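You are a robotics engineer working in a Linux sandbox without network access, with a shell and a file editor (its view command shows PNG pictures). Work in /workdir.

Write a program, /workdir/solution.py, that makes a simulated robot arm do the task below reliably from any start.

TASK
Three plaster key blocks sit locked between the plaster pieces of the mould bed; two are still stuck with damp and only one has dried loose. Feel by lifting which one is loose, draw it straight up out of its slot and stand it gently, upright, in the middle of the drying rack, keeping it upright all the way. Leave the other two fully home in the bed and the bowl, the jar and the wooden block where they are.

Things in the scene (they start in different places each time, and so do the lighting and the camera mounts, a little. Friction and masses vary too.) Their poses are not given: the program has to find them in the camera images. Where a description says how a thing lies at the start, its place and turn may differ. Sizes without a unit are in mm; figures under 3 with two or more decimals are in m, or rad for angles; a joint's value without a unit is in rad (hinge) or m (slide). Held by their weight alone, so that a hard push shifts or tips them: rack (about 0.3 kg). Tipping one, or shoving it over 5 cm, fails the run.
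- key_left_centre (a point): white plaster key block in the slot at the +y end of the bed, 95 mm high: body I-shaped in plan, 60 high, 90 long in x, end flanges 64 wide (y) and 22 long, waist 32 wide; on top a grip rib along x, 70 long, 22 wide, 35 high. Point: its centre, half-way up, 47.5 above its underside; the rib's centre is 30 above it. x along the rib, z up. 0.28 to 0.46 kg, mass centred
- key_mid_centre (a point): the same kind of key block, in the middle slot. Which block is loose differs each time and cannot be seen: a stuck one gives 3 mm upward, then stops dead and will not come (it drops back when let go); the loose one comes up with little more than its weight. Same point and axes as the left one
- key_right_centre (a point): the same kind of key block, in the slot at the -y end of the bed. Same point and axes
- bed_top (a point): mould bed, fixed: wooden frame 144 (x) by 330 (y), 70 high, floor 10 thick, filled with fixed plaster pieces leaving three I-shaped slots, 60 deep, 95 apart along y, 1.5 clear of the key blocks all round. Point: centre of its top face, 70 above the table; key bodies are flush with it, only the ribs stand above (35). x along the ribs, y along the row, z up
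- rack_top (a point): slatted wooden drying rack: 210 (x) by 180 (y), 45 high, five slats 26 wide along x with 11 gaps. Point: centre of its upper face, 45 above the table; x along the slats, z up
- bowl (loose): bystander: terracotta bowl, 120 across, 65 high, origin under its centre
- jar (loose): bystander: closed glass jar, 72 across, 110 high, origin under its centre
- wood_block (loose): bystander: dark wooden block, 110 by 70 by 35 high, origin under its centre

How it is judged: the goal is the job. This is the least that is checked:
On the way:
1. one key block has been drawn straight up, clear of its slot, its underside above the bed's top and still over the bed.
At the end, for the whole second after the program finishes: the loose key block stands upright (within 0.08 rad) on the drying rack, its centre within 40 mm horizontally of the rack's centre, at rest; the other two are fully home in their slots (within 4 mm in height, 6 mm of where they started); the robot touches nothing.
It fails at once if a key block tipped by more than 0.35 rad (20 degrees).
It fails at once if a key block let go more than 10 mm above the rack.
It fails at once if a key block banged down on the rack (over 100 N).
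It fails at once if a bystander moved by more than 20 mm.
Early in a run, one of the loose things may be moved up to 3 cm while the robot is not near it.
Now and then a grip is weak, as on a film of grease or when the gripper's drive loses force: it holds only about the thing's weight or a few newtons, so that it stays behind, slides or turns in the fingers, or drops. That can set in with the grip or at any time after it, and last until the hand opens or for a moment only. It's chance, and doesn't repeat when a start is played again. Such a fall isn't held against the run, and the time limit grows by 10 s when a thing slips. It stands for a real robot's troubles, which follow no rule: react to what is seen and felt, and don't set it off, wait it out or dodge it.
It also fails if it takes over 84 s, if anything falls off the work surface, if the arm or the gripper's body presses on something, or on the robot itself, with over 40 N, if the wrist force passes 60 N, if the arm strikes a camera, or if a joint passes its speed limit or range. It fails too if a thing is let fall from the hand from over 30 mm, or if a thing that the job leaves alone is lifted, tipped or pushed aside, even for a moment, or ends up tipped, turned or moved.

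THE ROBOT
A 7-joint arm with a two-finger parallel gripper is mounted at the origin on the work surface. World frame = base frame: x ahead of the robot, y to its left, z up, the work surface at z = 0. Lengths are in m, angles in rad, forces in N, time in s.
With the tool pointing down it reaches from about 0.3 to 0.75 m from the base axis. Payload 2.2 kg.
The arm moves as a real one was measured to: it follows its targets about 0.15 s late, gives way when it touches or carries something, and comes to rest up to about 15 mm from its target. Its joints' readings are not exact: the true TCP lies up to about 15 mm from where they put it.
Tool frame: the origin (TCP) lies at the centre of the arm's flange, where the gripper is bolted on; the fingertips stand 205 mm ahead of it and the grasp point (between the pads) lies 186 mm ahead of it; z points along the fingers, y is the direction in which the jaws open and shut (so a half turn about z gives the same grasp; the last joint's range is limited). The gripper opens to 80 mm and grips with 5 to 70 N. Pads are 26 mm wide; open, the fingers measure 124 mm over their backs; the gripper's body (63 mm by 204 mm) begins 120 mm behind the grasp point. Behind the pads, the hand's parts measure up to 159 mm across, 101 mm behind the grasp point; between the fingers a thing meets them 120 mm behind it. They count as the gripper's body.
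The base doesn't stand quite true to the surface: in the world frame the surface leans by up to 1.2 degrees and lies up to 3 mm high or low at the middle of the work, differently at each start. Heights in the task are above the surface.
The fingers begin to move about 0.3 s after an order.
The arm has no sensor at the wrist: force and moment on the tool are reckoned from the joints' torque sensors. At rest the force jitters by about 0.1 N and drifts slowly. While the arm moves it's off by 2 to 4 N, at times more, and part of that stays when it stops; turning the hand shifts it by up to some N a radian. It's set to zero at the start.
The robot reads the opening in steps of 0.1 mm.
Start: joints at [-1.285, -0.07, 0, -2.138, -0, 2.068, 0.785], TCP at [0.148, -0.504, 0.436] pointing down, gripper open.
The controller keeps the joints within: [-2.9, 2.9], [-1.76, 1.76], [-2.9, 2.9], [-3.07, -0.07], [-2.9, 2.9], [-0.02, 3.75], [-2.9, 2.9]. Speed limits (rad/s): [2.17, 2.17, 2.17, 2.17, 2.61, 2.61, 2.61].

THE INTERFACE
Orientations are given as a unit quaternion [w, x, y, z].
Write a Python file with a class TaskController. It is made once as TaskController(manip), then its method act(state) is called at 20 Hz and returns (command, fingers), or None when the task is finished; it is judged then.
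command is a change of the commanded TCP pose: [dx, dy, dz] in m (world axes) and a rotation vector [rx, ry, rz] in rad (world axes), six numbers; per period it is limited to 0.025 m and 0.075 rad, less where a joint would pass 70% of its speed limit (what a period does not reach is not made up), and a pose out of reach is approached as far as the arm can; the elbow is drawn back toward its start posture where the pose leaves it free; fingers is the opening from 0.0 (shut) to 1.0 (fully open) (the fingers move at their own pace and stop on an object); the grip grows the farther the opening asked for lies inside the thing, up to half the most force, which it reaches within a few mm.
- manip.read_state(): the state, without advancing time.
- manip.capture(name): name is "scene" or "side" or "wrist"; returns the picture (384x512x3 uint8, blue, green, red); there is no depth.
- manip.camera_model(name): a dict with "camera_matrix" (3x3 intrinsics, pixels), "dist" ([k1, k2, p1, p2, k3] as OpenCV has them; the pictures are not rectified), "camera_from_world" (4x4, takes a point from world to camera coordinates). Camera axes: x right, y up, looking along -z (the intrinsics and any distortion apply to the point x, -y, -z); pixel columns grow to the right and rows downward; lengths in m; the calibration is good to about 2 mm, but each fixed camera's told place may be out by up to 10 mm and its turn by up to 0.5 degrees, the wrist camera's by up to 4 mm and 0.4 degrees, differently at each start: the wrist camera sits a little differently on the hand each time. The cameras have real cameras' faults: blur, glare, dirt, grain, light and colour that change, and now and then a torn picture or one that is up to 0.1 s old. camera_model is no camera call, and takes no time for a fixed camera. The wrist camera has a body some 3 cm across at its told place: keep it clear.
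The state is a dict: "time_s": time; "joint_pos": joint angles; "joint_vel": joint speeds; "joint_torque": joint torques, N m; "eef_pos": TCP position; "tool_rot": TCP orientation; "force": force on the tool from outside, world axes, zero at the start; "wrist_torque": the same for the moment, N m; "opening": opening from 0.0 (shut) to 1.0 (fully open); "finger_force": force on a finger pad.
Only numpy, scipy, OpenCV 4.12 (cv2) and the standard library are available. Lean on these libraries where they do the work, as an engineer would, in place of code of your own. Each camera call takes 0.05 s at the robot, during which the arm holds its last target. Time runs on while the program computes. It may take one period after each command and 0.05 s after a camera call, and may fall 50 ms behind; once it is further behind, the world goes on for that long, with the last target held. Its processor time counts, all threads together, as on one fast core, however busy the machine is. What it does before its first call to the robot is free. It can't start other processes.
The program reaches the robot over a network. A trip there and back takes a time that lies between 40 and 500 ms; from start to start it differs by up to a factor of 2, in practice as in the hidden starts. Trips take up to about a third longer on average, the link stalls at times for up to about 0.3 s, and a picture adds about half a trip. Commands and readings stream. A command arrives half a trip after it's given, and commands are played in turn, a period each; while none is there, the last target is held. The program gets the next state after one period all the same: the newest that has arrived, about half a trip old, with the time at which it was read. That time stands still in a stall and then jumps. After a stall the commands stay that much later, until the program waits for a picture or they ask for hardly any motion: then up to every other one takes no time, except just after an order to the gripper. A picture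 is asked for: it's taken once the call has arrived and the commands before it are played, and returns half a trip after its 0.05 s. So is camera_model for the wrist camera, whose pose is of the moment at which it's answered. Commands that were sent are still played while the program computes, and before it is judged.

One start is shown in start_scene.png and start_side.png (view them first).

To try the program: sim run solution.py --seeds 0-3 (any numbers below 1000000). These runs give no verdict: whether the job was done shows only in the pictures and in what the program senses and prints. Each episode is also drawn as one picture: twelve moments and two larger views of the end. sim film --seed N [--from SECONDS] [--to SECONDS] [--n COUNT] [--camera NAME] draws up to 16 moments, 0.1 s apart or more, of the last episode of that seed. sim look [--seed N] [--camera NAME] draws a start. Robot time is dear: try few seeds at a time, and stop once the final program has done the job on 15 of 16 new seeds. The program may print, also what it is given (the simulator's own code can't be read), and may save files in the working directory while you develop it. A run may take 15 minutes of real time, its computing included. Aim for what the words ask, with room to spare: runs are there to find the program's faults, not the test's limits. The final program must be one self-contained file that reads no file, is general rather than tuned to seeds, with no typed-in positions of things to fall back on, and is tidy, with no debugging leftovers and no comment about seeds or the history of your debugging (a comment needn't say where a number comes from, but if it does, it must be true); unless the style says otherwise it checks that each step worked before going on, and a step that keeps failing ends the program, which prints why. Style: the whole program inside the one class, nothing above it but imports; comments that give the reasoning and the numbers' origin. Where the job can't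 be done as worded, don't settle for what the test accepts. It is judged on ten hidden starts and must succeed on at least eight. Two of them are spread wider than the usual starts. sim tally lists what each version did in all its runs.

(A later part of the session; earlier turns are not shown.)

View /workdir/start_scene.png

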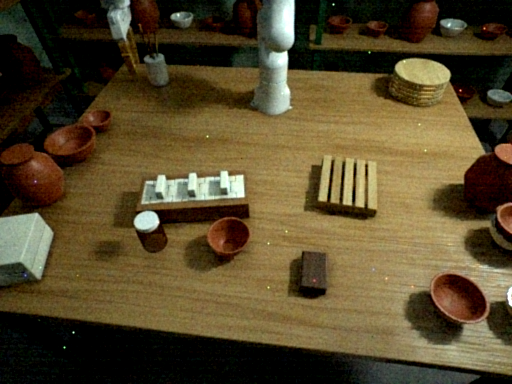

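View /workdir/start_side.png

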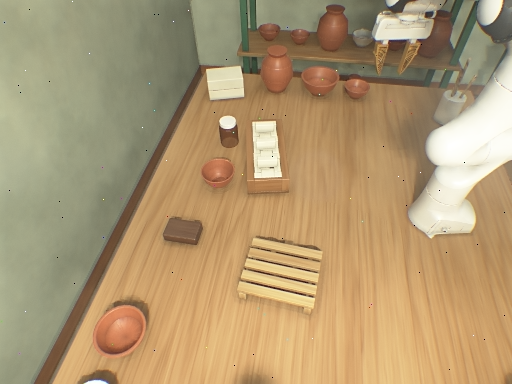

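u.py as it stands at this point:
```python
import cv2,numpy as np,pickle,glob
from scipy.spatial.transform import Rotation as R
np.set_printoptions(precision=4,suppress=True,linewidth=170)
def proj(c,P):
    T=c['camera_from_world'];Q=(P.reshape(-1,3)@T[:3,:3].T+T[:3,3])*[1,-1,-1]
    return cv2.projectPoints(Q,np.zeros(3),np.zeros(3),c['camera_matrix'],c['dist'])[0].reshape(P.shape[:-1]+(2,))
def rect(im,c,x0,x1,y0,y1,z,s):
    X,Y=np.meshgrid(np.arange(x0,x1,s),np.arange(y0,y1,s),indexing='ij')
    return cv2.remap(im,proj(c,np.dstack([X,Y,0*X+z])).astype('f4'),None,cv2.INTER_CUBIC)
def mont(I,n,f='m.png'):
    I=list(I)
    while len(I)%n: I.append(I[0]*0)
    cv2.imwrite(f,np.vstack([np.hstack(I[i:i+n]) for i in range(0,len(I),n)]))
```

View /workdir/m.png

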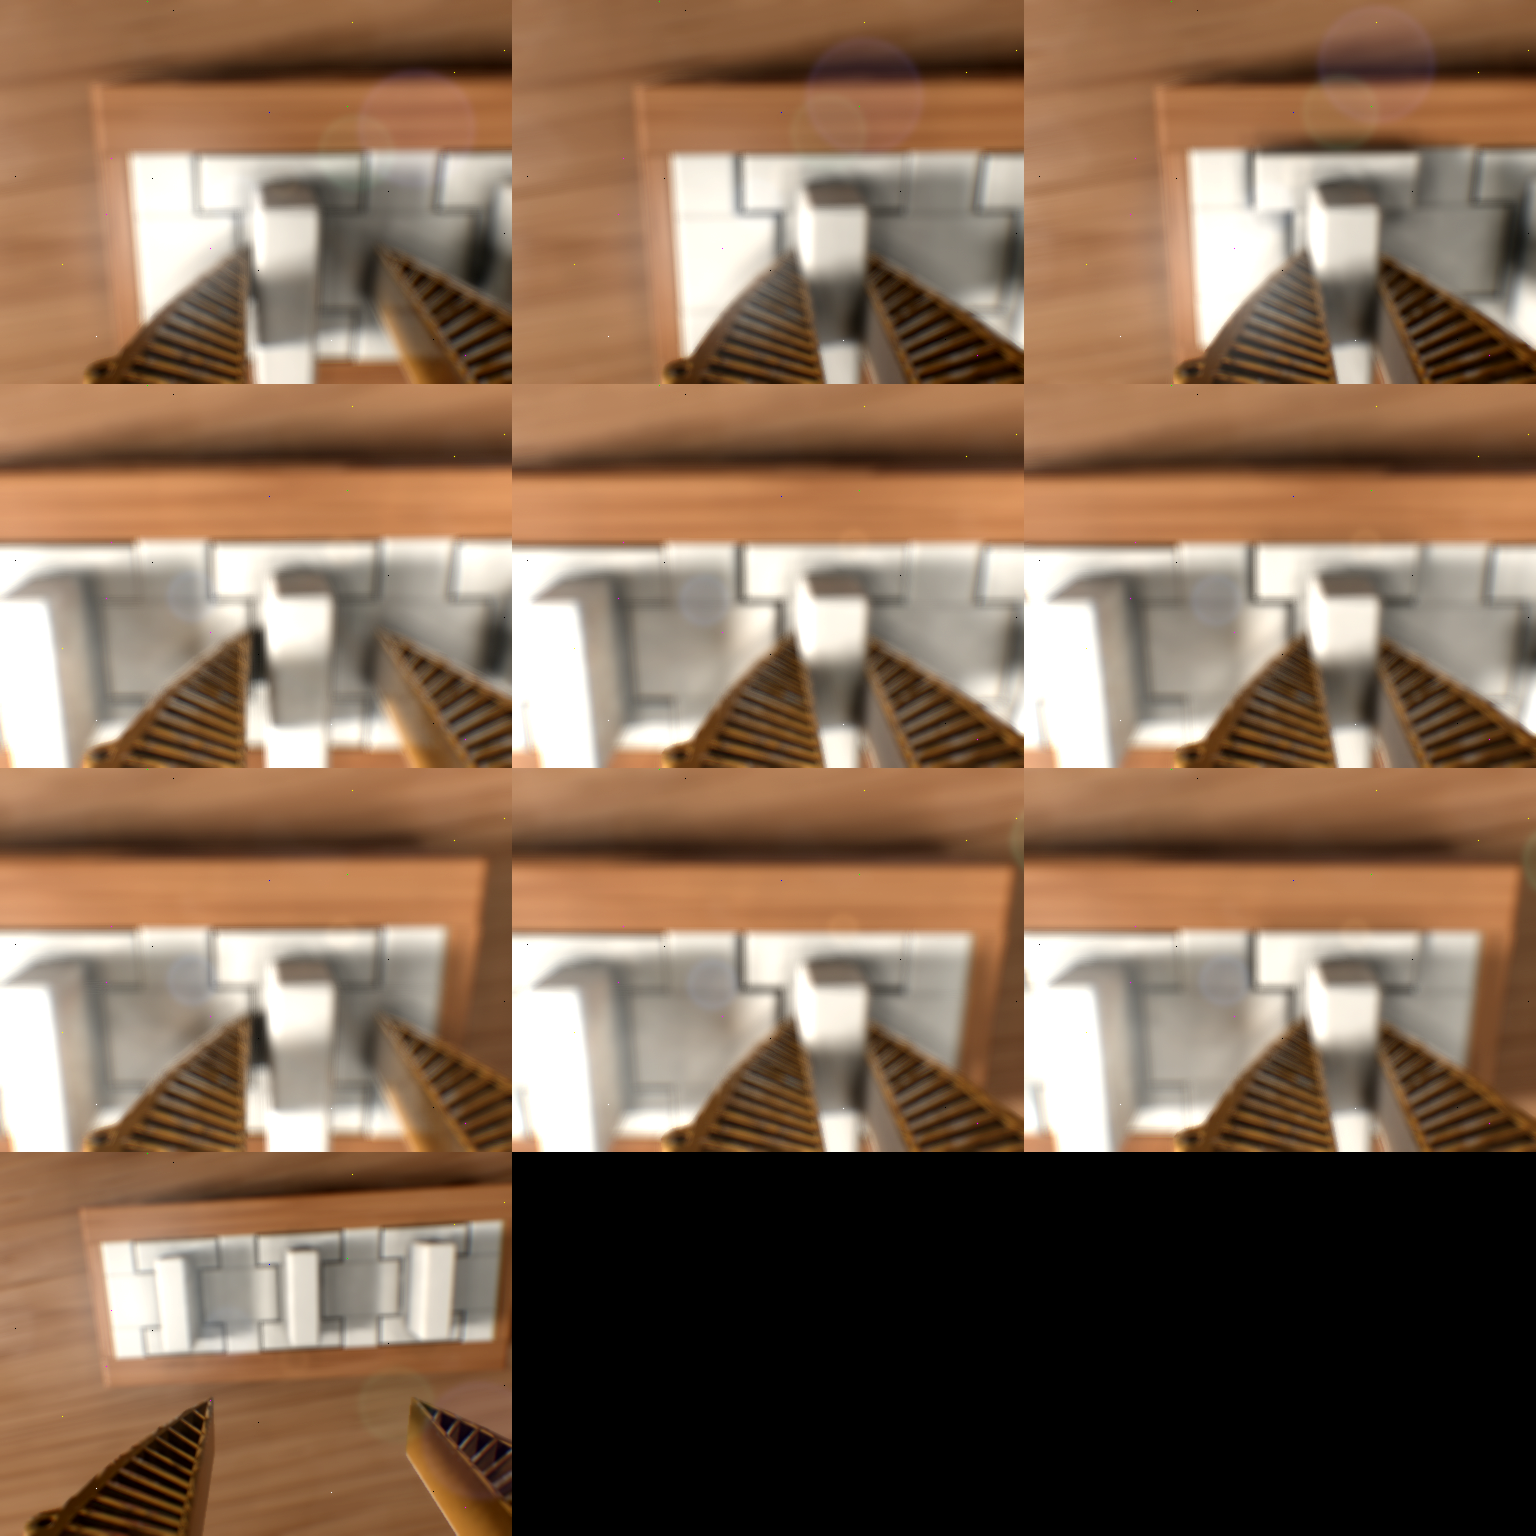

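```bash
cd /workdir; cat > solution.py <<'E'
import cv2
import numpy as np
from scipy.ndimage import gaussian_filter1d, map_coordinates
from scipy.optimize import least_squares
from scipy.spatial.transform import Rotation


class TaskController:
    """Finds the loose key block by lifting, and stands it on the drying rack.

    The fixed cameras find the bed and the rack roughly. The wrist camera then
    measures them from the hand, which cancels most of the joints' reading
    error. Heights are found by touch.

    Each step is a generator that yields one command per period. A "tip" is the
    point between the fingertips. A "pose" is x, y, z, roll, pitch, yaw of the
    centre of a thing's top face. Units are m, rad, N and s.
    """

    # From the task's description.
    PERIOD = 0.05
    TIME_LIMIT = 84.0
    FLANGE_TO_TIP = np.array([0.0, 0.0, 0.205])
    STROKE = 0.080
    PAD_WIDTH = 0.026
    BED_TOP, BED_HALF = 0.070, (0.072, 0.165)
    SLOT_PITCH = 0.095
    BODY_HEIGHT, KEY_HALF, WAIST_HALF = 0.060, (0.045, 0.032), (0.023, 0.016)
    RIB_HEIGHT, RIB_WIDTH = 0.035, 0.022
    RACK_TOP, RACK_HALF = 0.045, (0.105, 0.087)  # over five slats and four gaps
    SLAT_PITCH, SLAT_WIDTH = 0.037, 0.026

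    # Half size of the white plaster inside the bed's frame, measured in pictures.
    FIELD_HALF = (0.0465, 0.153)
    # From this tip offset the bed or the rack fits the wrist picture above the fingers.
    VIEW_OFFSET = np.array([-0.015, -0.024, 0.240])
    # Tip height in transit: the key's underside, 62 mm lower, clears the jar
    # (110 mm) and the ribs (105 mm) even after sliding 25 mm in the fingers.
    CARRY_HEIGHT = 0.200
    # 64 mm of opening leaves 21 mm beside the rib and 30 mm to the next one.
    READY = 0.8
    # A sound grip was measured at 35 N a pad.
    FIRM_GRIP = 20.0
    # Joint friction was measured to hold the arm until its target is 6 mm away.
    STICTION = 0.006
    UP = np.array([0.0, 0.0, 1.0])

    class Failure(Exception):
        """A step did not work and trying again did not help."""

    def __init__(self, manip):
        cv2.setNumThreads(1)  # all threads' time is charged, so more gain nothing
        self.manip = manip
        self.state = None
        self.tip_target = self.turn_target = None
        self.fingers = 1.0
        self.trip = 0.0  # network round trip, measured on the first pictures
        self.bed = self.rack = None
        self.rack_sightings = {}  # the rack's place in each fixed camera
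        # Where the hand meets a thing, less where it saw it from the viewing height.
        self.drift = np.zeros(3)
        self.steps = self.job()

    def act(self, state):
        self.state = state
        try:
            return next(self.steps, None)
        except self.Failure as reason:
            print(f"Stopped, job not done: {reason}")
            return None

    # ------------------------------------------------------------------ the job

    def job(self):
        self.tip_target, self.turn_target = self.tip(), self.turn()
        bed, rack = yield from self.find_bed_and_rack()
        self.rack = yield from self.survey(rack, self.measure_rack, "rack")
        self.bed = yield from self.survey(bed, self.measure_bed, "bed")
        yield from self.draw_loose_key()

        for _ in range(3):
            left_at = yield from self.stand_on_rack()
            key, miss = yield from self.find_key(left_at)
            # Half the 40 mm allowed counts as the middle, unless the 20 s that
            # a second placing takes are no longer there.
            late = self.state["time_s"] > self.TIME_LIMIT - 20
            if miss < (0.035 if late else 0.020):
                print(f"Done: the key block stands {1000 * miss:.0f} mm from the rack's centre.")
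                return
            print(f"The key block is {1000 * miss:.0f} mm from the rack's centre; fetching it.")
            yield from self.pick_up(key)
        raise self.Failure("the key block would not stay in the middle of the rack")

    def draw_loose_key(self):
        """Tries the keys in turn; ends with the loose one at carrying height."""
        yield from self.look_closely()
        # The loose key takes up to 4.5 N of weight and about as much friction.
        # Should it bind in its slot, a second round pulls harder.
        for pull_limit in (13.0, 22.0):
            for slot, name in ((1, "left"), (0, "middle"), (-1, "right")):
                for _ in range(4):
                    outcome = yield from self.try_key(slot, pull_limit)
                    print(f"The {name} key block: {outcome}.")
                    if outcome != "slipped":
                        break
                else:
                    raise self.Failure(f"the {name} key block keeps slipping from the fingers")
                if outcome == "loose":
                    return
        raise self.Failure("none of the key blocks would come up")

    def try_key(self, slot, pull_limit):
        """Grips and lifts a key: "loose" (still held), "stuck" or "slipped"."""
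        turn = self.square_to(self.bed)
        yield from self.approach(self.slot_top(slot), turn, self.RIB_HEIGHT + 0.015, 0.012)
        unloaded = self.state["force"][2]
        # Touching the bed first puts nearly the whole rib between the pads.
        if not (yield from self.touch_down(self.slot_top(slot)[2], 3.5)):
            raise self.Failure("the fingers did not find the bed's top")
        touched = self.tip()
        yield from self.go_to_height(touched[2] + self.STICTION + 0.002)
        yield from self.settle()
        yield from self.set_fingers(0.0)
        if self.width() > self.RIB_WIDTH + 0.004:
            # That is the waist: a key that slipped stands on its slot's rim.
            yield from self.set_fingers(self.READY)
            yield from self.go_to_height(self.tip_target[2] + self.BODY_HEIGHT)
            yield from self.settle()
            yield from self.set_fingers(0.0)

        outcome = "slipped"
        if self.holds_firmly():
            # Closing pulls the soft arm onto the rib. The target follows, or the
            # arm would press the key against the slot's wall.
            gripped = self.tip()
            jaw_axis = turn.apply([0, 1, 0]) * [1, 1, 0]
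            self.drift += jaw_axis * (jaw_axis @ (gripped - self.slot_top(slot)))
            yield from self.move(self.tip_target + jaw_axis * (jaw_axis @ (gripped - touched)))
            outcome = yield from self.pull(unloaded, pull_limit)
            if outcome == "loose":
                yield from self.go_to_height(self.carry_height())
                if self.holds():
                    return outcome
                outcome = "slipped"
            elif self.holds():
                # Put it back before letting go; if the fingers have slid up the
                # rib it is home early, so then feel for that.
                if outcome == "slipped":
                    yield from self.touch_down(gripped[2], 6.0, unloaded)
                yield from self.go_to_height(self.tip()[2] - 0.003)
        yield from self.set_fingers(self.READY)
        yield from self.go_to_height(max(self.tip_target[2], touched[2] + self.RIB_HEIGHT + 0.020))
        return outcome

    def pull(self, unloaded, pull_limit):
        """Lifts until the key resists or the hand has risen by more than the rib is high.

        Only then is it sure that the key came too: fingers that slide on the
        rib would have shut above it.
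        """
        start = best = self.tip()[2]
        progress_time = self.state["time_s"]
        # The arm was measured as a spring of about 1 N/mm, so bounding the
        # target's lead bounds the pull even when readings come late.
        max_lead = 0.001 * pull_limit + 0.019
        while self.holds_firmly():
            height, now = self.tip()[2], self.state["time_s"]
            moved = height - start > 0.006  # twice a stuck key's play
            if height - start > self.RIB_HEIGHT + 0.003:
                return "loose"
            if height > best + 0.002:
                best, progress_time = height, now
            if unloaded - self.state["force"][2] > pull_limit or now - progress_time > 2.5:
                return "slipped" if moved else "stuck"
            rise = (0.060 if moved else 0.020) * self.PERIOD
            rise = np.clip(height + max_lead - self.tip_target[2], 0, rise)
            yield self.command(self.tip_target + rise * self.UP)
        return "slipped"

    def stand_on_rack(self):
        """Carries the key over and sets it down. Returns where it left the hand."""
        goal = self.rack[:3] + self.drift + (self.BODY_HEIGHT + 0.002) * self.UP
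        turn = self.square_to(self.rack)

        def carry():
            yield from self.approach(goal, turn, self.tip_target[2] - goal[2], self.RIB_HEIGHT + 0.010)
            if not (yield from self.touch_down(goal[2], 5.0)):
                raise self.Failure("the key block did not meet the rack, so it was not let go")

        for command in carry():
            if not self.holds():
                print("The key block slipped out of the fingers.")
                yield command
                break
            yield command
        left_at = self.tip()
        # Take the push off first, or the hand would dive as it lets go.
        yield from self.go_to_height(left_at[2] + 0.002)
        yield from self.set_fingers(self.READY)
        yield from self.go_to_height(self.carry_height())
        return left_at

    def pick_up(self, key):
        """Takes a free-standing key by its rib and lifts it to carrying height."""
        goal = key[:3] + self.drift + 0.005 * self.UP
        for _ in range(3):
            self.fingers = self.READY
            yield from self.approach(goal, self.square_to(key), self.RIB_HEIGHT + 0.030, 0.0)
            yield from self.settle()
            yield from self.set_fingers(0.0)
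            if self.holds_firmly():
                yield from self.go_to_height(self.carry_height())
                return
            if self.width() > self.RIB_WIDTH + 0.004:  # too low, on the waist
                goal += 0.008 * self.UP
            yield from self.set_fingers(self.READY)
        raise self.Failure("the key block could not be gripped again")

    def slot_top(self, slot):
        offset = Rotation.from_euler("xyz", self.bed[3:]).apply([0, slot * self.SLOT_PITCH, 0])
        return self.bed[:3] + offset + self.drift

    def carry_height(self):
        """The target's height in transit; the loaded arm hangs a little below it."""
        return self.bed[2] - self.BED_TOP + self.CARRY_HEIGHT + self.STICTION

    @staticmethod
    def square_to(pose):
        """The hand pointing into a top face, with its jaws across the thing's x."""
        return Rotation.from_euler("xyz", pose[3:]) * Rotation.from_euler("x", np.pi)

    # ------------------------------------------------------------ arm and gripper

    def turn(self):
        return Rotation.from_quat(np.roll(self.state["tool_rot"], -1))

    def tip(self):
        return self.state["eef_pos"] + self.turn().apply(self.FLANGE_TO_TIP)

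    def width(self):
        return self.state["opening"] * self.STROKE

    def holds(self):
        """Whether a rib is between the fingers; squeezed, it reads 2 mm narrow."""
        return -0.007 < self.width() - self.RIB_WIDTH <= 0.004

    def holds_firmly(self):
        return self.holds() and self.state["finger_force"] > self.FIRM_GRIP

    def command(self, tip=None, turn=None):
        """One period's command: moves the target to this tip and turn, or holds it."""
        tip = self.tip_target if tip is None else tip
        turn = self.turn_target if turn is None else turn
        swing = turn.apply(self.FLANGE_TO_TIP) - self.turn_target.apply(self.FLANGE_TO_TIP)
        change = np.r_[tip - self.tip_target - swing, (turn * self.turn_target.inv()).as_rotvec()]
        self.tip_target, self.turn_target = tip, turn
        return change, self.fingers

    def move(self, tip, turn=None):
        """A straight minimum-jerk move of the target."""
        start, start_turn = self.tip_target, self.turn_target
        swing = np.zeros(3) if turn is None else (turn * start_turn.inv()).as_rotvec()
        distance = np.linalg.norm(tip - start)
        # Peaks of 0.43 m/s, 1.2 m/s^2 and 1.2 rad/s: within what a period may ask.
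        duration = max(distance / 0.23, np.sqrt(4.8 * distance), np.linalg.norm(swing) / 0.65, 0.1)
        for u in np.linspace(0, 1, int(np.ceil(duration / self.PERIOD)) + 1)[1:]:
            share = u ** 3 * (10 - 15 * u + 6 * u * u)
            yield self.command(start + share * (tip - start), Rotation.from_rotvec(share * swing) * start_turn)

    def go_to_height(self, height):
        yield from self.move(np.r_[self.tip_target[:2], height])

    def wait_until_steady(self, reading, tolerance, delay):
        """Holds still for a trip and a delay, and on until a reading rests for 0.15 s.

        It goes by the readings' own clock, so a stalled link is not taken for rest.
        """
        start = since = self.state["time_s"]
        value = reading()
        while self.state["time_s"] - start < 3.0:
            yield self.command()
            now = self.state["time_s"]
            if np.linalg.norm(reading() - value) > tolerance:
                value, since = reading(), now
            elif now - start > self.trip + delay and now - since > 0.15:
                return

    def settle(self):
        yield from self.wait_until_steady(self.tip, 0.0007, 0.25)

    def set_fingers(self, opening):
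        """Opens or shuts the hand and waits until it is there or squeezes something."""
        self.fingers = opening
        for _ in range(3):
            yield from self.wait_until_steady(self.width, 0.0003, 0.5)
            if abs(self.state["opening"] - opening) < 0.05 or (opening == 0 and self.state["opening"] < 0.6):
                return
        if opening > 0:
            raise self.Failure("the hand would not open")

    def approach(self, goal, turn, hover, standoff):
        """Moves to hover above a goal, then down to standoff above it.

        Friction stops the hand some 5 mm and 0.02 rad off; the way down makes that up.
        """
        yield from self.move(goal + hover * self.UP, turn)
        yield from self.settle()
        shortfall = (goal - self.tip()) * [1, 1, 0]
        yield from self.move(goal + shortfall + standoff * self.UP, turn * self.turn().inv() * turn)

    def touch_down(self, expected, push, unloaded=None):
        """Creeps down until something carries the hand; False if nothing does.

        The force reading alone is off by newtons in motion, so the hand must
        also have stopped, with its target well below it.
        """
        unloaded = self.state["force"][2] if unloaded is None else unloaded
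        lowest, since = self.tip()[2], self.state["time_s"]
        while self.tip_target[2] > expected - 0.045:
            height, now = self.tip()[2], self.state["time_s"]
            if abs(height - lowest) > 0.001:
                lowest, since = height, now
            stopped = now - since > 0.12 and height - self.tip_target[2] > self.STICTION + 0.004
            if self.state["force"][2] - unloaded > (push if stopped else push + 10):
                return True
            speed = 0.040 if self.tip_target[2] > expected + 0.008 else 0.020
            yield self.command(self.tip_target - speed * self.PERIOD * self.UP)
        return False

    # -------------------------------------------------------------------- looking

    def picture(self, name):
        return self.manip.capture(name), self.manip.camera_model(name)

    def find_bed_and_rack(self):
        """Rough poses from the fixed cameras, searching all that lies in reach ahead."""
        area = (0.5, 0.0), (0.30, 0.60), np.arange(-1.5, 1.65, 0.1)
        for _ in range(4):
            asked = self.manip.read_state()["time_s"]
            pictures = {name: self.picture(name) for name in ("scene", "side")}
            # A picture takes a period and a trip and a half.
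            each = (self.manip.read_state()["time_s"] - asked) / len(pictures)
            self.trip = np.clip((each - self.PERIOD) / 1.5, 0.04, 0.5)
            beds, racks = [], []
            for name, (image, camera) in pictures.items():
                beds.append(self.search(self.whiteness(image), camera, self.bed_pattern, self.BED_TOP, *area))
                racks.append(self.search(self.lightness(image), camera, self.rack_pattern, self.RACK_TOP, *area))
                self.rack_sightings[name] = racks[-1][1]
            (bed_score, bed), (rack_score, rack) = (max(found, key=lambda f: f[0]) for found in (beds, racks))
            if min(bed_score, rack_score) > 0.55:  # true matches were seen to score 0.7 and more
                return bed, rack
            yield self.command()
        raise self.Failure("the fixed cameras do not show both the bed and the rack")

    def go_and_view(self, pose):
        """Brings the wrist camera over a pose, or aslant of it where the arm is too short."""
        self.fingers = 1.0
        heading = Rotation.from_euler("z", pose[5])
        # This high up, keep the flange within 0.64 m of the base's axis.
        radius = np.hypot(*pose[:2])
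        angle = max(radius - 0.64, 0) / (self.VIEW_OFFSET[2] + self.FLANGE_TO_TIP[2])
        slant = Rotation.from_rotvec(angle * np.cross(pose[:3], self.UP) / radius)
        yield from self.move(pose[:3] + (slant * heading).apply(self.VIEW_OFFSET),
                             slant * heading * Rotation.from_euler("x", np.pi))
        yield from self.settle()

    def survey(self, rough, measure, name):
        yield from self.go_and_view(rough)
        for attempt in range(6):
            pose = measure(*self.picture("wrist"), rough)
            if pose is not None:
                return pose
            # Glare and dirt fall elsewhere from a slightly different place.
            yield from self.go_and_view(rough + 0.02 * np.r_[np.cos(2 * attempt), np.sin(2 * attempt), 1, 0, 0, 0])
        raise self.Failure(f"the wrist camera could not measure the {name}")

    def look_closely(self):
        """Measures the drift just above an end key, where a corner of the plaster shows."""
        yield from self.move(self.slot_top(1) + (self.RIB_HEIGHT + 0.020) * self.UP, self.square_to(self.bed))
        yield from self.settle()
        image, camera = self.picture("wrist")
        pose = self.fit_edges(self.whiteness(image), camera, *self.bed_edges(), self.bed, level_known=True)
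        if pose is not None:  # otherwise the open jaws leave room enough
            self.drift[:2] = pose[:2] - self.bed[:2]
            self.bed[5] = pose[5]
        self.follow_rack()

    def follow_rack(self):
        """Moves the rack's pose along if both fixed cameras say that it was shifted."""
        shifts = []
        for name, before in self.rack_sightings.items():
            image, camera = self.picture(name)
            _, now = self.search_near(self.lightness(image), camera, self.rack_pattern, before)
            shifts.append(now[:2] - before[:2])
        if np.linalg.norm(shifts, axis=1).min() > 0.008:  # above the search's scatter
            self.rack[:2] += np.mean(shifts, axis=0)

    def find_key(self, near):
        """Looks for the key standing upright on the rack or the table.

        Returns the pose of its body's top and its distance from the rack's centre.
        """
        guess = np.r_[near[:2] - self.drift[:2], self.rack[2:]]
        for _ in range(3):
            yield from self.go_and_view(guess)
            image, camera = self.picture("wrist")
            offset = Rotation.from_euler("z", -self.rack[5]).apply(guess[:3] - self.rack[:3])
            on_rack = np.all(np.abs(offset[:2]) < self.RACK_HALF)
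            height = self.rack[2] + self.BODY_HEIGHT - (0 if on_rack else self.RACK_TOP)
            score, key = self.search(self.whiteness(image), camera, self.key_pattern, height,
                                     guess, (0.08, 0.14), guess[5] + np.arange(-0.75, 0.8, 0.15))
            # Seen from aside its walls would widen its outline, so look again from above.
            if score > 0.65 and np.linalg.norm(key[:2] - guess[:2]) < 0.020:
                key[3:5] = self.rack[3:5]
                return key, np.linalg.norm(key[:2] - self.rack[:2])
            guess[:2] = key[:2]
        raise self.Failure("the key block is not to be seen standing upright where it left the hand")

    def measure_bed(self, image, camera, rough):
        feature = self.whiteness(image)
        score, pose = self.search_near(feature, camera, self.bed_pattern, rough)
        return self.fit_edges(feature, camera, *self.bed_edges(), pose) if score > 0.5 else None

    def measure_rack(self, image, camera, rough):
        feature = self.lightness(image)
        score, pose = self.search_near(feature, camera, self.rack_pattern, rough)
        return self.fit_edges(feature, camera, *self.rack_edges(), pose) if score > 0.4 else None

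    # --------------------------------------------------------- what things look like
    # A pattern says which points (x, y) of a top face's plane are light and
    # which dark. Edges are points of that plane, each with its direction from
    # light to dark.

    def bed_pattern(self, x, y):
        plaster = (abs(x) < self.FIELD_HALF[0]) & (abs(y) < self.FIELD_HALF[1])
        return plaster, ~plaster & (abs(x) < self.BED_HALF[0]) & (abs(y) < self.BED_HALF[1] + 0.010)

    def rack_pattern(self, x, y):
        top = (abs(x) < self.RACK_HALF[0]) & (abs(y) < self.RACK_HALF[1])
        slats = abs(y - self.SLAT_PITCH * np.round(y / self.SLAT_PITCH)) < self.SLAT_WIDTH / 2
        return top & slats, top & ~slats

    def key_pattern(self, x, y):
        outside = np.maximum(abs(x) - self.KEY_HALF[0], abs(y) - self.KEY_HALF[1])
        body = (outside < 0) & ((abs(x) > self.WAIST_HALF[0]) | (abs(y) < self.WAIST_HALF[1]))
        return body, ~body & (outside < 0.015)

    def bed_edges(self):
        """The fixed plaster against the frame; the keys have play and are left out."""
        half_x, half_y = self.FIELD_HALF
        between_keys = np.r_[np.linspace(0.038, 0.057, 6), np.linspace(0.132, 0.149, 6)]
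        edges = []
        for side in (-1, 1):
            edges += [(side * half_x, y, 0, side, 0, 0) for y in np.r_[-between_keys, between_keys]]
            edges += [(x, side * half_y, 0, 0, side, 0) for x in np.linspace(-0.041, 0.041, 20)]
        return np.hsplit(np.array(edges), 2)

    def rack_edges(self):
        """The sides and ends of the slats."""
        edges = []
        for middle in self.SLAT_PITCH * np.arange(-2, 3):
            for side in (-1, 1):
                edges += [(x, middle + side * self.SLAT_WIDTH / 2, 0, 0, side, 0) for x in np.linspace(-0.09, 0.09, 7)]
                edges += [(side * self.RACK_HALF[0], middle + y, 0, side, 0, 0) for y in np.linspace(-0.008, 0.008, 4)]
        return np.hsplit(np.array(edges), 2)

    # ------------------------------------------------------------- image processing

    @staticmethod
    def whiteness(image):
        """High on plaster, low on wood, which has little blue; logarithms cancel exposure."""
        blue, _, red = cv2.split(np.log(cv2.medianBlur(image, 3).astype(np.float32) + 10))
        return blue - 0.5 * red

    @staticmethod
    def lightness(image):
        return np.log(cv2.cvtColor(image, cv2.COLOR_BGR2GRAY).astype(np.float32) + 10)

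    @staticmethod
    def project(camera, points):
        """Pixels of world points; cv2.projectPoints is too slow on whole grids."""
        pose, matrix = np.asarray(camera["camera_from_world"]), np.asarray(camera["camera_matrix"])
        k1, k2, p1, p2, k3 = camera["dist"]
        seen = points @ pose[:3, :3].T + pose[:3, 3]
        depth = np.maximum(-seen[..., 2], 1e-3)
        x, y = seen[..., 0] / depth, -seen[..., 1] / depth
        r2 = np.minimum(x * x + y * y, 1.5)  # the lens model folds back far outside the picture
        radial = 1 + r2 * (k1 + r2 * (k2 + r2 * k3)) + 2 * (p1 * y + p2 * x)
        return np.stack([matrix[0, 0] * (x * radial + p2 * r2) + matrix[0, 2],
                         matrix[1, 1] * (y * radial + p1 * r2) + matrix[1, 2]], axis=-1)

    def search_near(self, feature, camera, pattern, pose):
        """Searches as far from a pose as the cameras' and the joints' errors add up to."""
        return self.search(feature, camera, pattern, pose[2], pose, (0.06, 0.06), pose[5] + np.array([-0.1, 0, 0.1]))

    def search(self, feature, camera, pattern, height, centre, half, yaws):
        """The score and pose of a pattern's best match on a level plane, coarse then fine."""
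        _, pose = self.match(feature, camera, pattern, height, centre, half, yaws, 0.006)
        fine_yaws = pose[5] + np.linspace(-0.075, 0.075, 7)
        return self.match(feature, camera, pattern, height, pose, (0.02, 0.02), fine_yaws, 0.003)

    def match(self, feature, camera, pattern, height, centre, half, yaws, step):
        """Normalised correlation of a turned pattern with a plan view of the picture."""
        def correlate(picture, template):
            return cv2.matchTemplate(picture, template, cv2.TM_CCORR)

        radius = int(0.19 / step)  # cells that hold the bed at any yaw
        xs, ys = (centre[i] + step * np.arange(-radius - int(half[i] / step), radius + int(half[i] / step) + 1)
                  for i in (0, 1))
        plane = np.stack(np.broadcast_arrays(xs[:, None], ys, height), axis=-1)
        view = cv2.remap(feature, self.project(camera, plane).astype(np.float32), None,
                         cv2.INTER_LINEAR, borderMode=cv2.BORDER_REPLICATE)
        view -= view.mean()
        # The pattern is drawn twice as fine and averaged, to soften its edges.
        ticks = ((np.arange(4 * radius + 2) - 2 * radius - 0.5) * step / 2).astype(np.float32)
        x, y = ticks[:, None], ticks[None, :]
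        best = -np.inf, None
        for yaw in yaws:
            cos, sin = float(np.cos(yaw)), float(np.sin(yaw))
            light, dark = (cv2.resize(part.astype(np.float32), None, fx=0.5, fy=0.5, interpolation=cv2.INTER_AREA)
                           for part in pattern(cos * x + sin * y, cos * y - sin * x))
            mask = light + dark
            cells = mask.sum()
            template = light - mask * light.sum() / cells
            # A floor of 5 % contrast keeps blank areas from scoring.
            spread = correlate(view * view, mask) - correlate(view, mask) ** 2 / cells + cells * 0.05 ** 2
            scores = correlate(view, template) / np.sqrt(spread * np.sum(template ** 2))
            _, score, _, (column, row) = cv2.minMaxLoc(scores)
            if score > best[0]:
                best = score, np.array([xs[row + radius], ys[column + radius], height, 0, 0, yaw])
        return best

    def fit_edges(self, feature, camera, points, normals, guess, level_known=False):
        """Refines a pose so that its edges lie on the wrist picture's; None if they do not."""
        def pixels(pose, local):
            return self.project(camera, local @ Rotation.from_euler("xyz", pose[3:]).as_matrix().T + pose[:3])

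        visible = self.clear_of_fingers(camera, pixels(guess, points), feature.shape)
        if visible.sum() < 15:
            return None
        points, normals = points[visible], normals[visible]
        # How far each of the pose's figures may stray for the price of one pixel.
        slack = np.array([1, 1, 1e-4, 1e-4, 1e-4, 0.005] if level_known else [1, 1, 1, 0.02, 0.02, 1])
        contrast = np.exp(feature)  # on a logarithm, blur would shift edges to their dark side
        pose = guess
        for reach in (0.016, 0.005):
            offsets = np.arange(-reach, reach, 0.0002)
            rays = pixels(pose, points[:, None] + offsets[:, None] * normals[:, None])
            profiles = map_coordinates(contrast, [rays[..., 1], rays[..., 0]], order=1, mode="nearest")
            slopes = gaussian_filter1d(profiles, 5, order=1, mode="nearest")
            found = rays[np.arange(len(rays)), slopes.argmin(axis=1)]
            across = rays[:, -1] - rays[:, 0]
            across /= np.linalg.norm(across, axis=1, keepdims=True)
            fit = least_squares(
                lambda p: np.r_[np.sum((pixels(p, points) - found) * across, axis=1), (p - guess) / slack],
                pose, loss="soft_l1", f_scale=0.7, x_scale=[0.001] * 3 + [0.01] * 3, max_nfev=40)
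            pose = fit.x
        agreeing = np.mean(np.abs(fit.fun[:len(points)]) < 2.5)
        # The table's lean and the joints' errors together stay well under 0.08 rad.
        return pose if agreeing > 0.65 and np.abs(pose[3:5]).max() < 0.08 else None

    def clear_of_fingers(self, camera, pixels, shape):
        """Which wrist pixels are in the picture, and above or between the fingertips."""
        margin = 0.006  # covers the error of the camera's mount
        corners = [(self.PAD_WIDTH / 2 + margin, side * (self.width() / 2 - margin), 0) for side in (-1, 1)]
        (left, top), (right, _) = self.project(camera, self.tip() + self.turn().apply(corners))
        column, row = pixels.T
        inside = (column > 5) & (column < shape[1] - 5) & (row > 5) & (row < shape[0] - 5)
        return inside & ((row < top) | ((column > left) & (column < right)))
E
cat > dev_tail.py <<'E'


import pickle, time, os
np.set_printoptions(precision=4,suppress=True,linewidth=160)
_T=TaskController
class TaskController(_T):
    def __init__(s,m):
        super().__init__(m); s.D=[]; s.L=[]; s.E=[]
    def act(s,st):
        c=super().act(st)
        g=s.steps; names=[]
        while g is not None and getattr(g,'gi_frame',None) is not None:
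            names.append(g.gi_code.co_name); g=g.gi_yieldfrom
        s.L.append(('/'.join(names[1:]),st,s.tip(),s.tip_target.copy()))
        if c is None:
            f='d/r_%d.pkl'%(time.time()*1000); print(f,'drift',s.drift,'trip %.2f'%s.trip); pickle.dump((s.D,s.L,s.E),open(f,'wb'))
        return c
    def picture(s,n):
        im,c=super().picture(n); s.D.append((n,im,c,s.state)); return im,c
    def fit_edges(s,f,c,p,n,g,**k):
        r=super().fit_edges(f,c,p,n,g,**k); s.E.append((len(s.D)-1,p,None if r is None else r.copy(),g.copy())); print('  fit %.1f'%s.state['time_s'],r); return r
    def search(s,f,c,p,*a):
        r=super().search(f,c,p,*a)
        if p==s.key_pattern:
            print('  key %.2f'%r[0],r[1]); s.E.append((len(s.D)-1,np.array([(x*a,y*b,0) for x,y in((.045,.032),(.023,.032),(.023,.016)) for a in(-1,1) for b in(-1,1)]),r[1].copy(),r[1]))
        return r
    def touch_down(s,e,*a):
        r=yield from super().touch_down(e,*a); print('  touch %.1f'%s.state['time_s'],r,'dz %.1f F %.1f'%((s.tip()[2]-e)*1e3,s.state['force'][2])); return r
    def pull(s,u,l):
        i=len(s.L);z=s.tip()[2]
        r=yield from super().pull(u,l); print('  pull %.1f rise %.1f maxF %.1f'%(s.state['time_s'],(s.tip()[2]-z)*1e3,max([u-x[1]['force'][2] for x in s.L[i-1:]]))); return r
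E
cat > dev.sh <<'E'
cat solution.py dev_tail.py > dev.py; sim run dev.py --seeds $1 | sed 's/(forces smoothed.*limit)//' | tee -a runs.log
E
cat > show.py <<'E'
from u import *; import sys
I=[]
fs=sorted(glob.glob('d/r_*'))[-int(sys.argv[1]):] if sys.argv[1].isdigit() else sys.argv[1:]
for f in fs:
  D,L,E=pickle.load(open(f,'rb'))
  for i,p,r,g in E:
    im=D[i][1].copy(); q=g if r is None else r
    for u in proj(D[i][2],R.from_euler('xyz',q[3:]).apply(p)+q[:3]): cv2.circle(im,tuple(u.round().astype(int)),1,(0,0,255) if r is None else (0,255,0),-1)
    cv2.putText(im,f[-10:-4],(2,14),0,.5,(255,255,0)); I.append(im)
mont(I,4)
E
sh dev.sh 2-5; python3 show.py 4
```

View /workdir/m.png

```text
seed 2: ran (29.17 s, 0.35 s of it while the program computed)
  peaks : {'wrist_N': 9.11, 'joint_speed': 0.38}
  printed:
      fit 5.3 [ 0.5166  0.3762  0.057   0.0007 -0.0072  0.2081]
      fit 8.4 [ 0.5755 -0.1817  0.0735 -0.0001  0.0209 -0.1685]
      fit 10.6 [ 0.5776 -0.1741  0.0735 -0.0001  0.0209 -0.162 ]
      touch 13.8 True dz 0.1 F 5.2
      pull 17.9 rise 38.7 maxF 8.0
    The left key block: loose.
      touch 23.5 True dz 1.6 F 3.0
      key 0.81 [0.5313 0.3864 0.117  0.     0.     0.1831]
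    Done: the key block stands 1 mm from the rack's centre.
    d/r_1799215013035.pkl drift [0.0024 0.0092 0.    ] trip 0.10
seed 3: ran (37.17 s, 0.32 s of it while the program computed)
  peaks : {'wrist_N': 14.62, 'joint_speed': 0.37}
  printed:
      fit 4.6 [ 0.5155  0.2879  0.0516 -0.0089 -0.0232  0.0987]
      fit 7.4 [ 0.5743 -0.2112  0.0749 -0.0028  0.022   0.0304]
      fit 9.2 [ 0.5781 -0.2041  0.0749 -0.0028  0.022   0.0372]
      touch 12.1 True dz -2.3 F 4.4
      pull 15.4 rise 3.3 maxF 12.4
    The left key block: stuck.
      touch 20.6 True dz -2.7 F 5.4
      pull 24.4 rise 39.1 maxF 8.6
    The middle key block: loose.
      touch 30.2 True dz 0.7 F 6.9
      key 0.64 [0.5465 0.2816 0.1116 0.     0.     0.0487]
      key 0.64 [0.5465 0.2816 0.1116 0.     0.     0.0487]
      key 0.63 [0.5465 0.2816 0.1116 0.     0.     0.0487]
    Stopped, job not done: the key block is not to be seen standing upright where it left the hand
    d/r_1799215022765.pkl drift [0.0038 0.0069 0.    ] trip 0.07
seed 4: ran (27.39 s, 0.3 s of it while the program computed)
  peaks : {'wrist_N': 10.51, 'joint_speed': 0.4}
  printed:
      fit 4.4 None
      fit 6.2 [ 0.4454  0.241   0.054  -0.014   0.005   0.2684]
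      fit 8.9 [ 0.6413 -0.1257  0.0772 -0.0034  0.0176 -0.1675]
      fit 10.7 [ 0.6436 -0.1194  0.0773 -0.0034  0.0176 -0.1648]
      touch 13.6 True dz 1.3 F 6.4
      pull 17.5 rise 40.2 maxF 6.0
    The left key block: loose.
      touch 22.1 True dz 2.1 F 6.4
      key 0.68 [0.4622 0.2336 0.114  0.     0.     0.2434]
    Done: the key block stands 3 mm from the rack's centre.
    d/r_1799215013559.pkl drift [0.0025 0.0071 0.    ] trip 0.08
seed 5: ran (33.67 s, 0.36 s of it while the program computed)
  peaks : {'wrist_N': 15.78, 'joint_speed': 0.34}
  printed:
      fit 4.7 [ 0.5242  0.2681  0.0533  0.0021 -0.0081 -0.    ]
      fit 7.0 [ 0.4746 -0.0542  0.0734  0.0075  0.0201 -0.0902]
      fit 8.9 [ 0.4764 -0.0461  0.0734  0.0075  0.0201 -0.0818]
      touch 11.8 True dz 0.1 F 7.5
      pull 15.0 rise 3.5 maxF 12.9
    The left key block: stuck.
      touch 19.9 True dz -0.7 F 7.9
      pull 23.6 rise 40.8 maxF 6.9
    The middle key block: loose.
      touch 28.5 True dz 3.1 F 5.4
      key 0.71 [ 0.5059  0.2826  0.1133  0.      0.     -0.    ]
    Done: the key block stands 8 mm from the rack's centre.
    d/r_1799215018676.pkl drift [0.0019 0.01   0.    ] trip 0.09
seed 2 drawn, picture: /workdir/pics/film_18_2.png
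seed 3 drawn, picture: /workdir/pics/film_18_3.png
seed 4 drawn, picture: /workdir/pics/film_18_4.png
seed 5 drawn, picture: /workdir/pics/film_18_5.png
4 run
```

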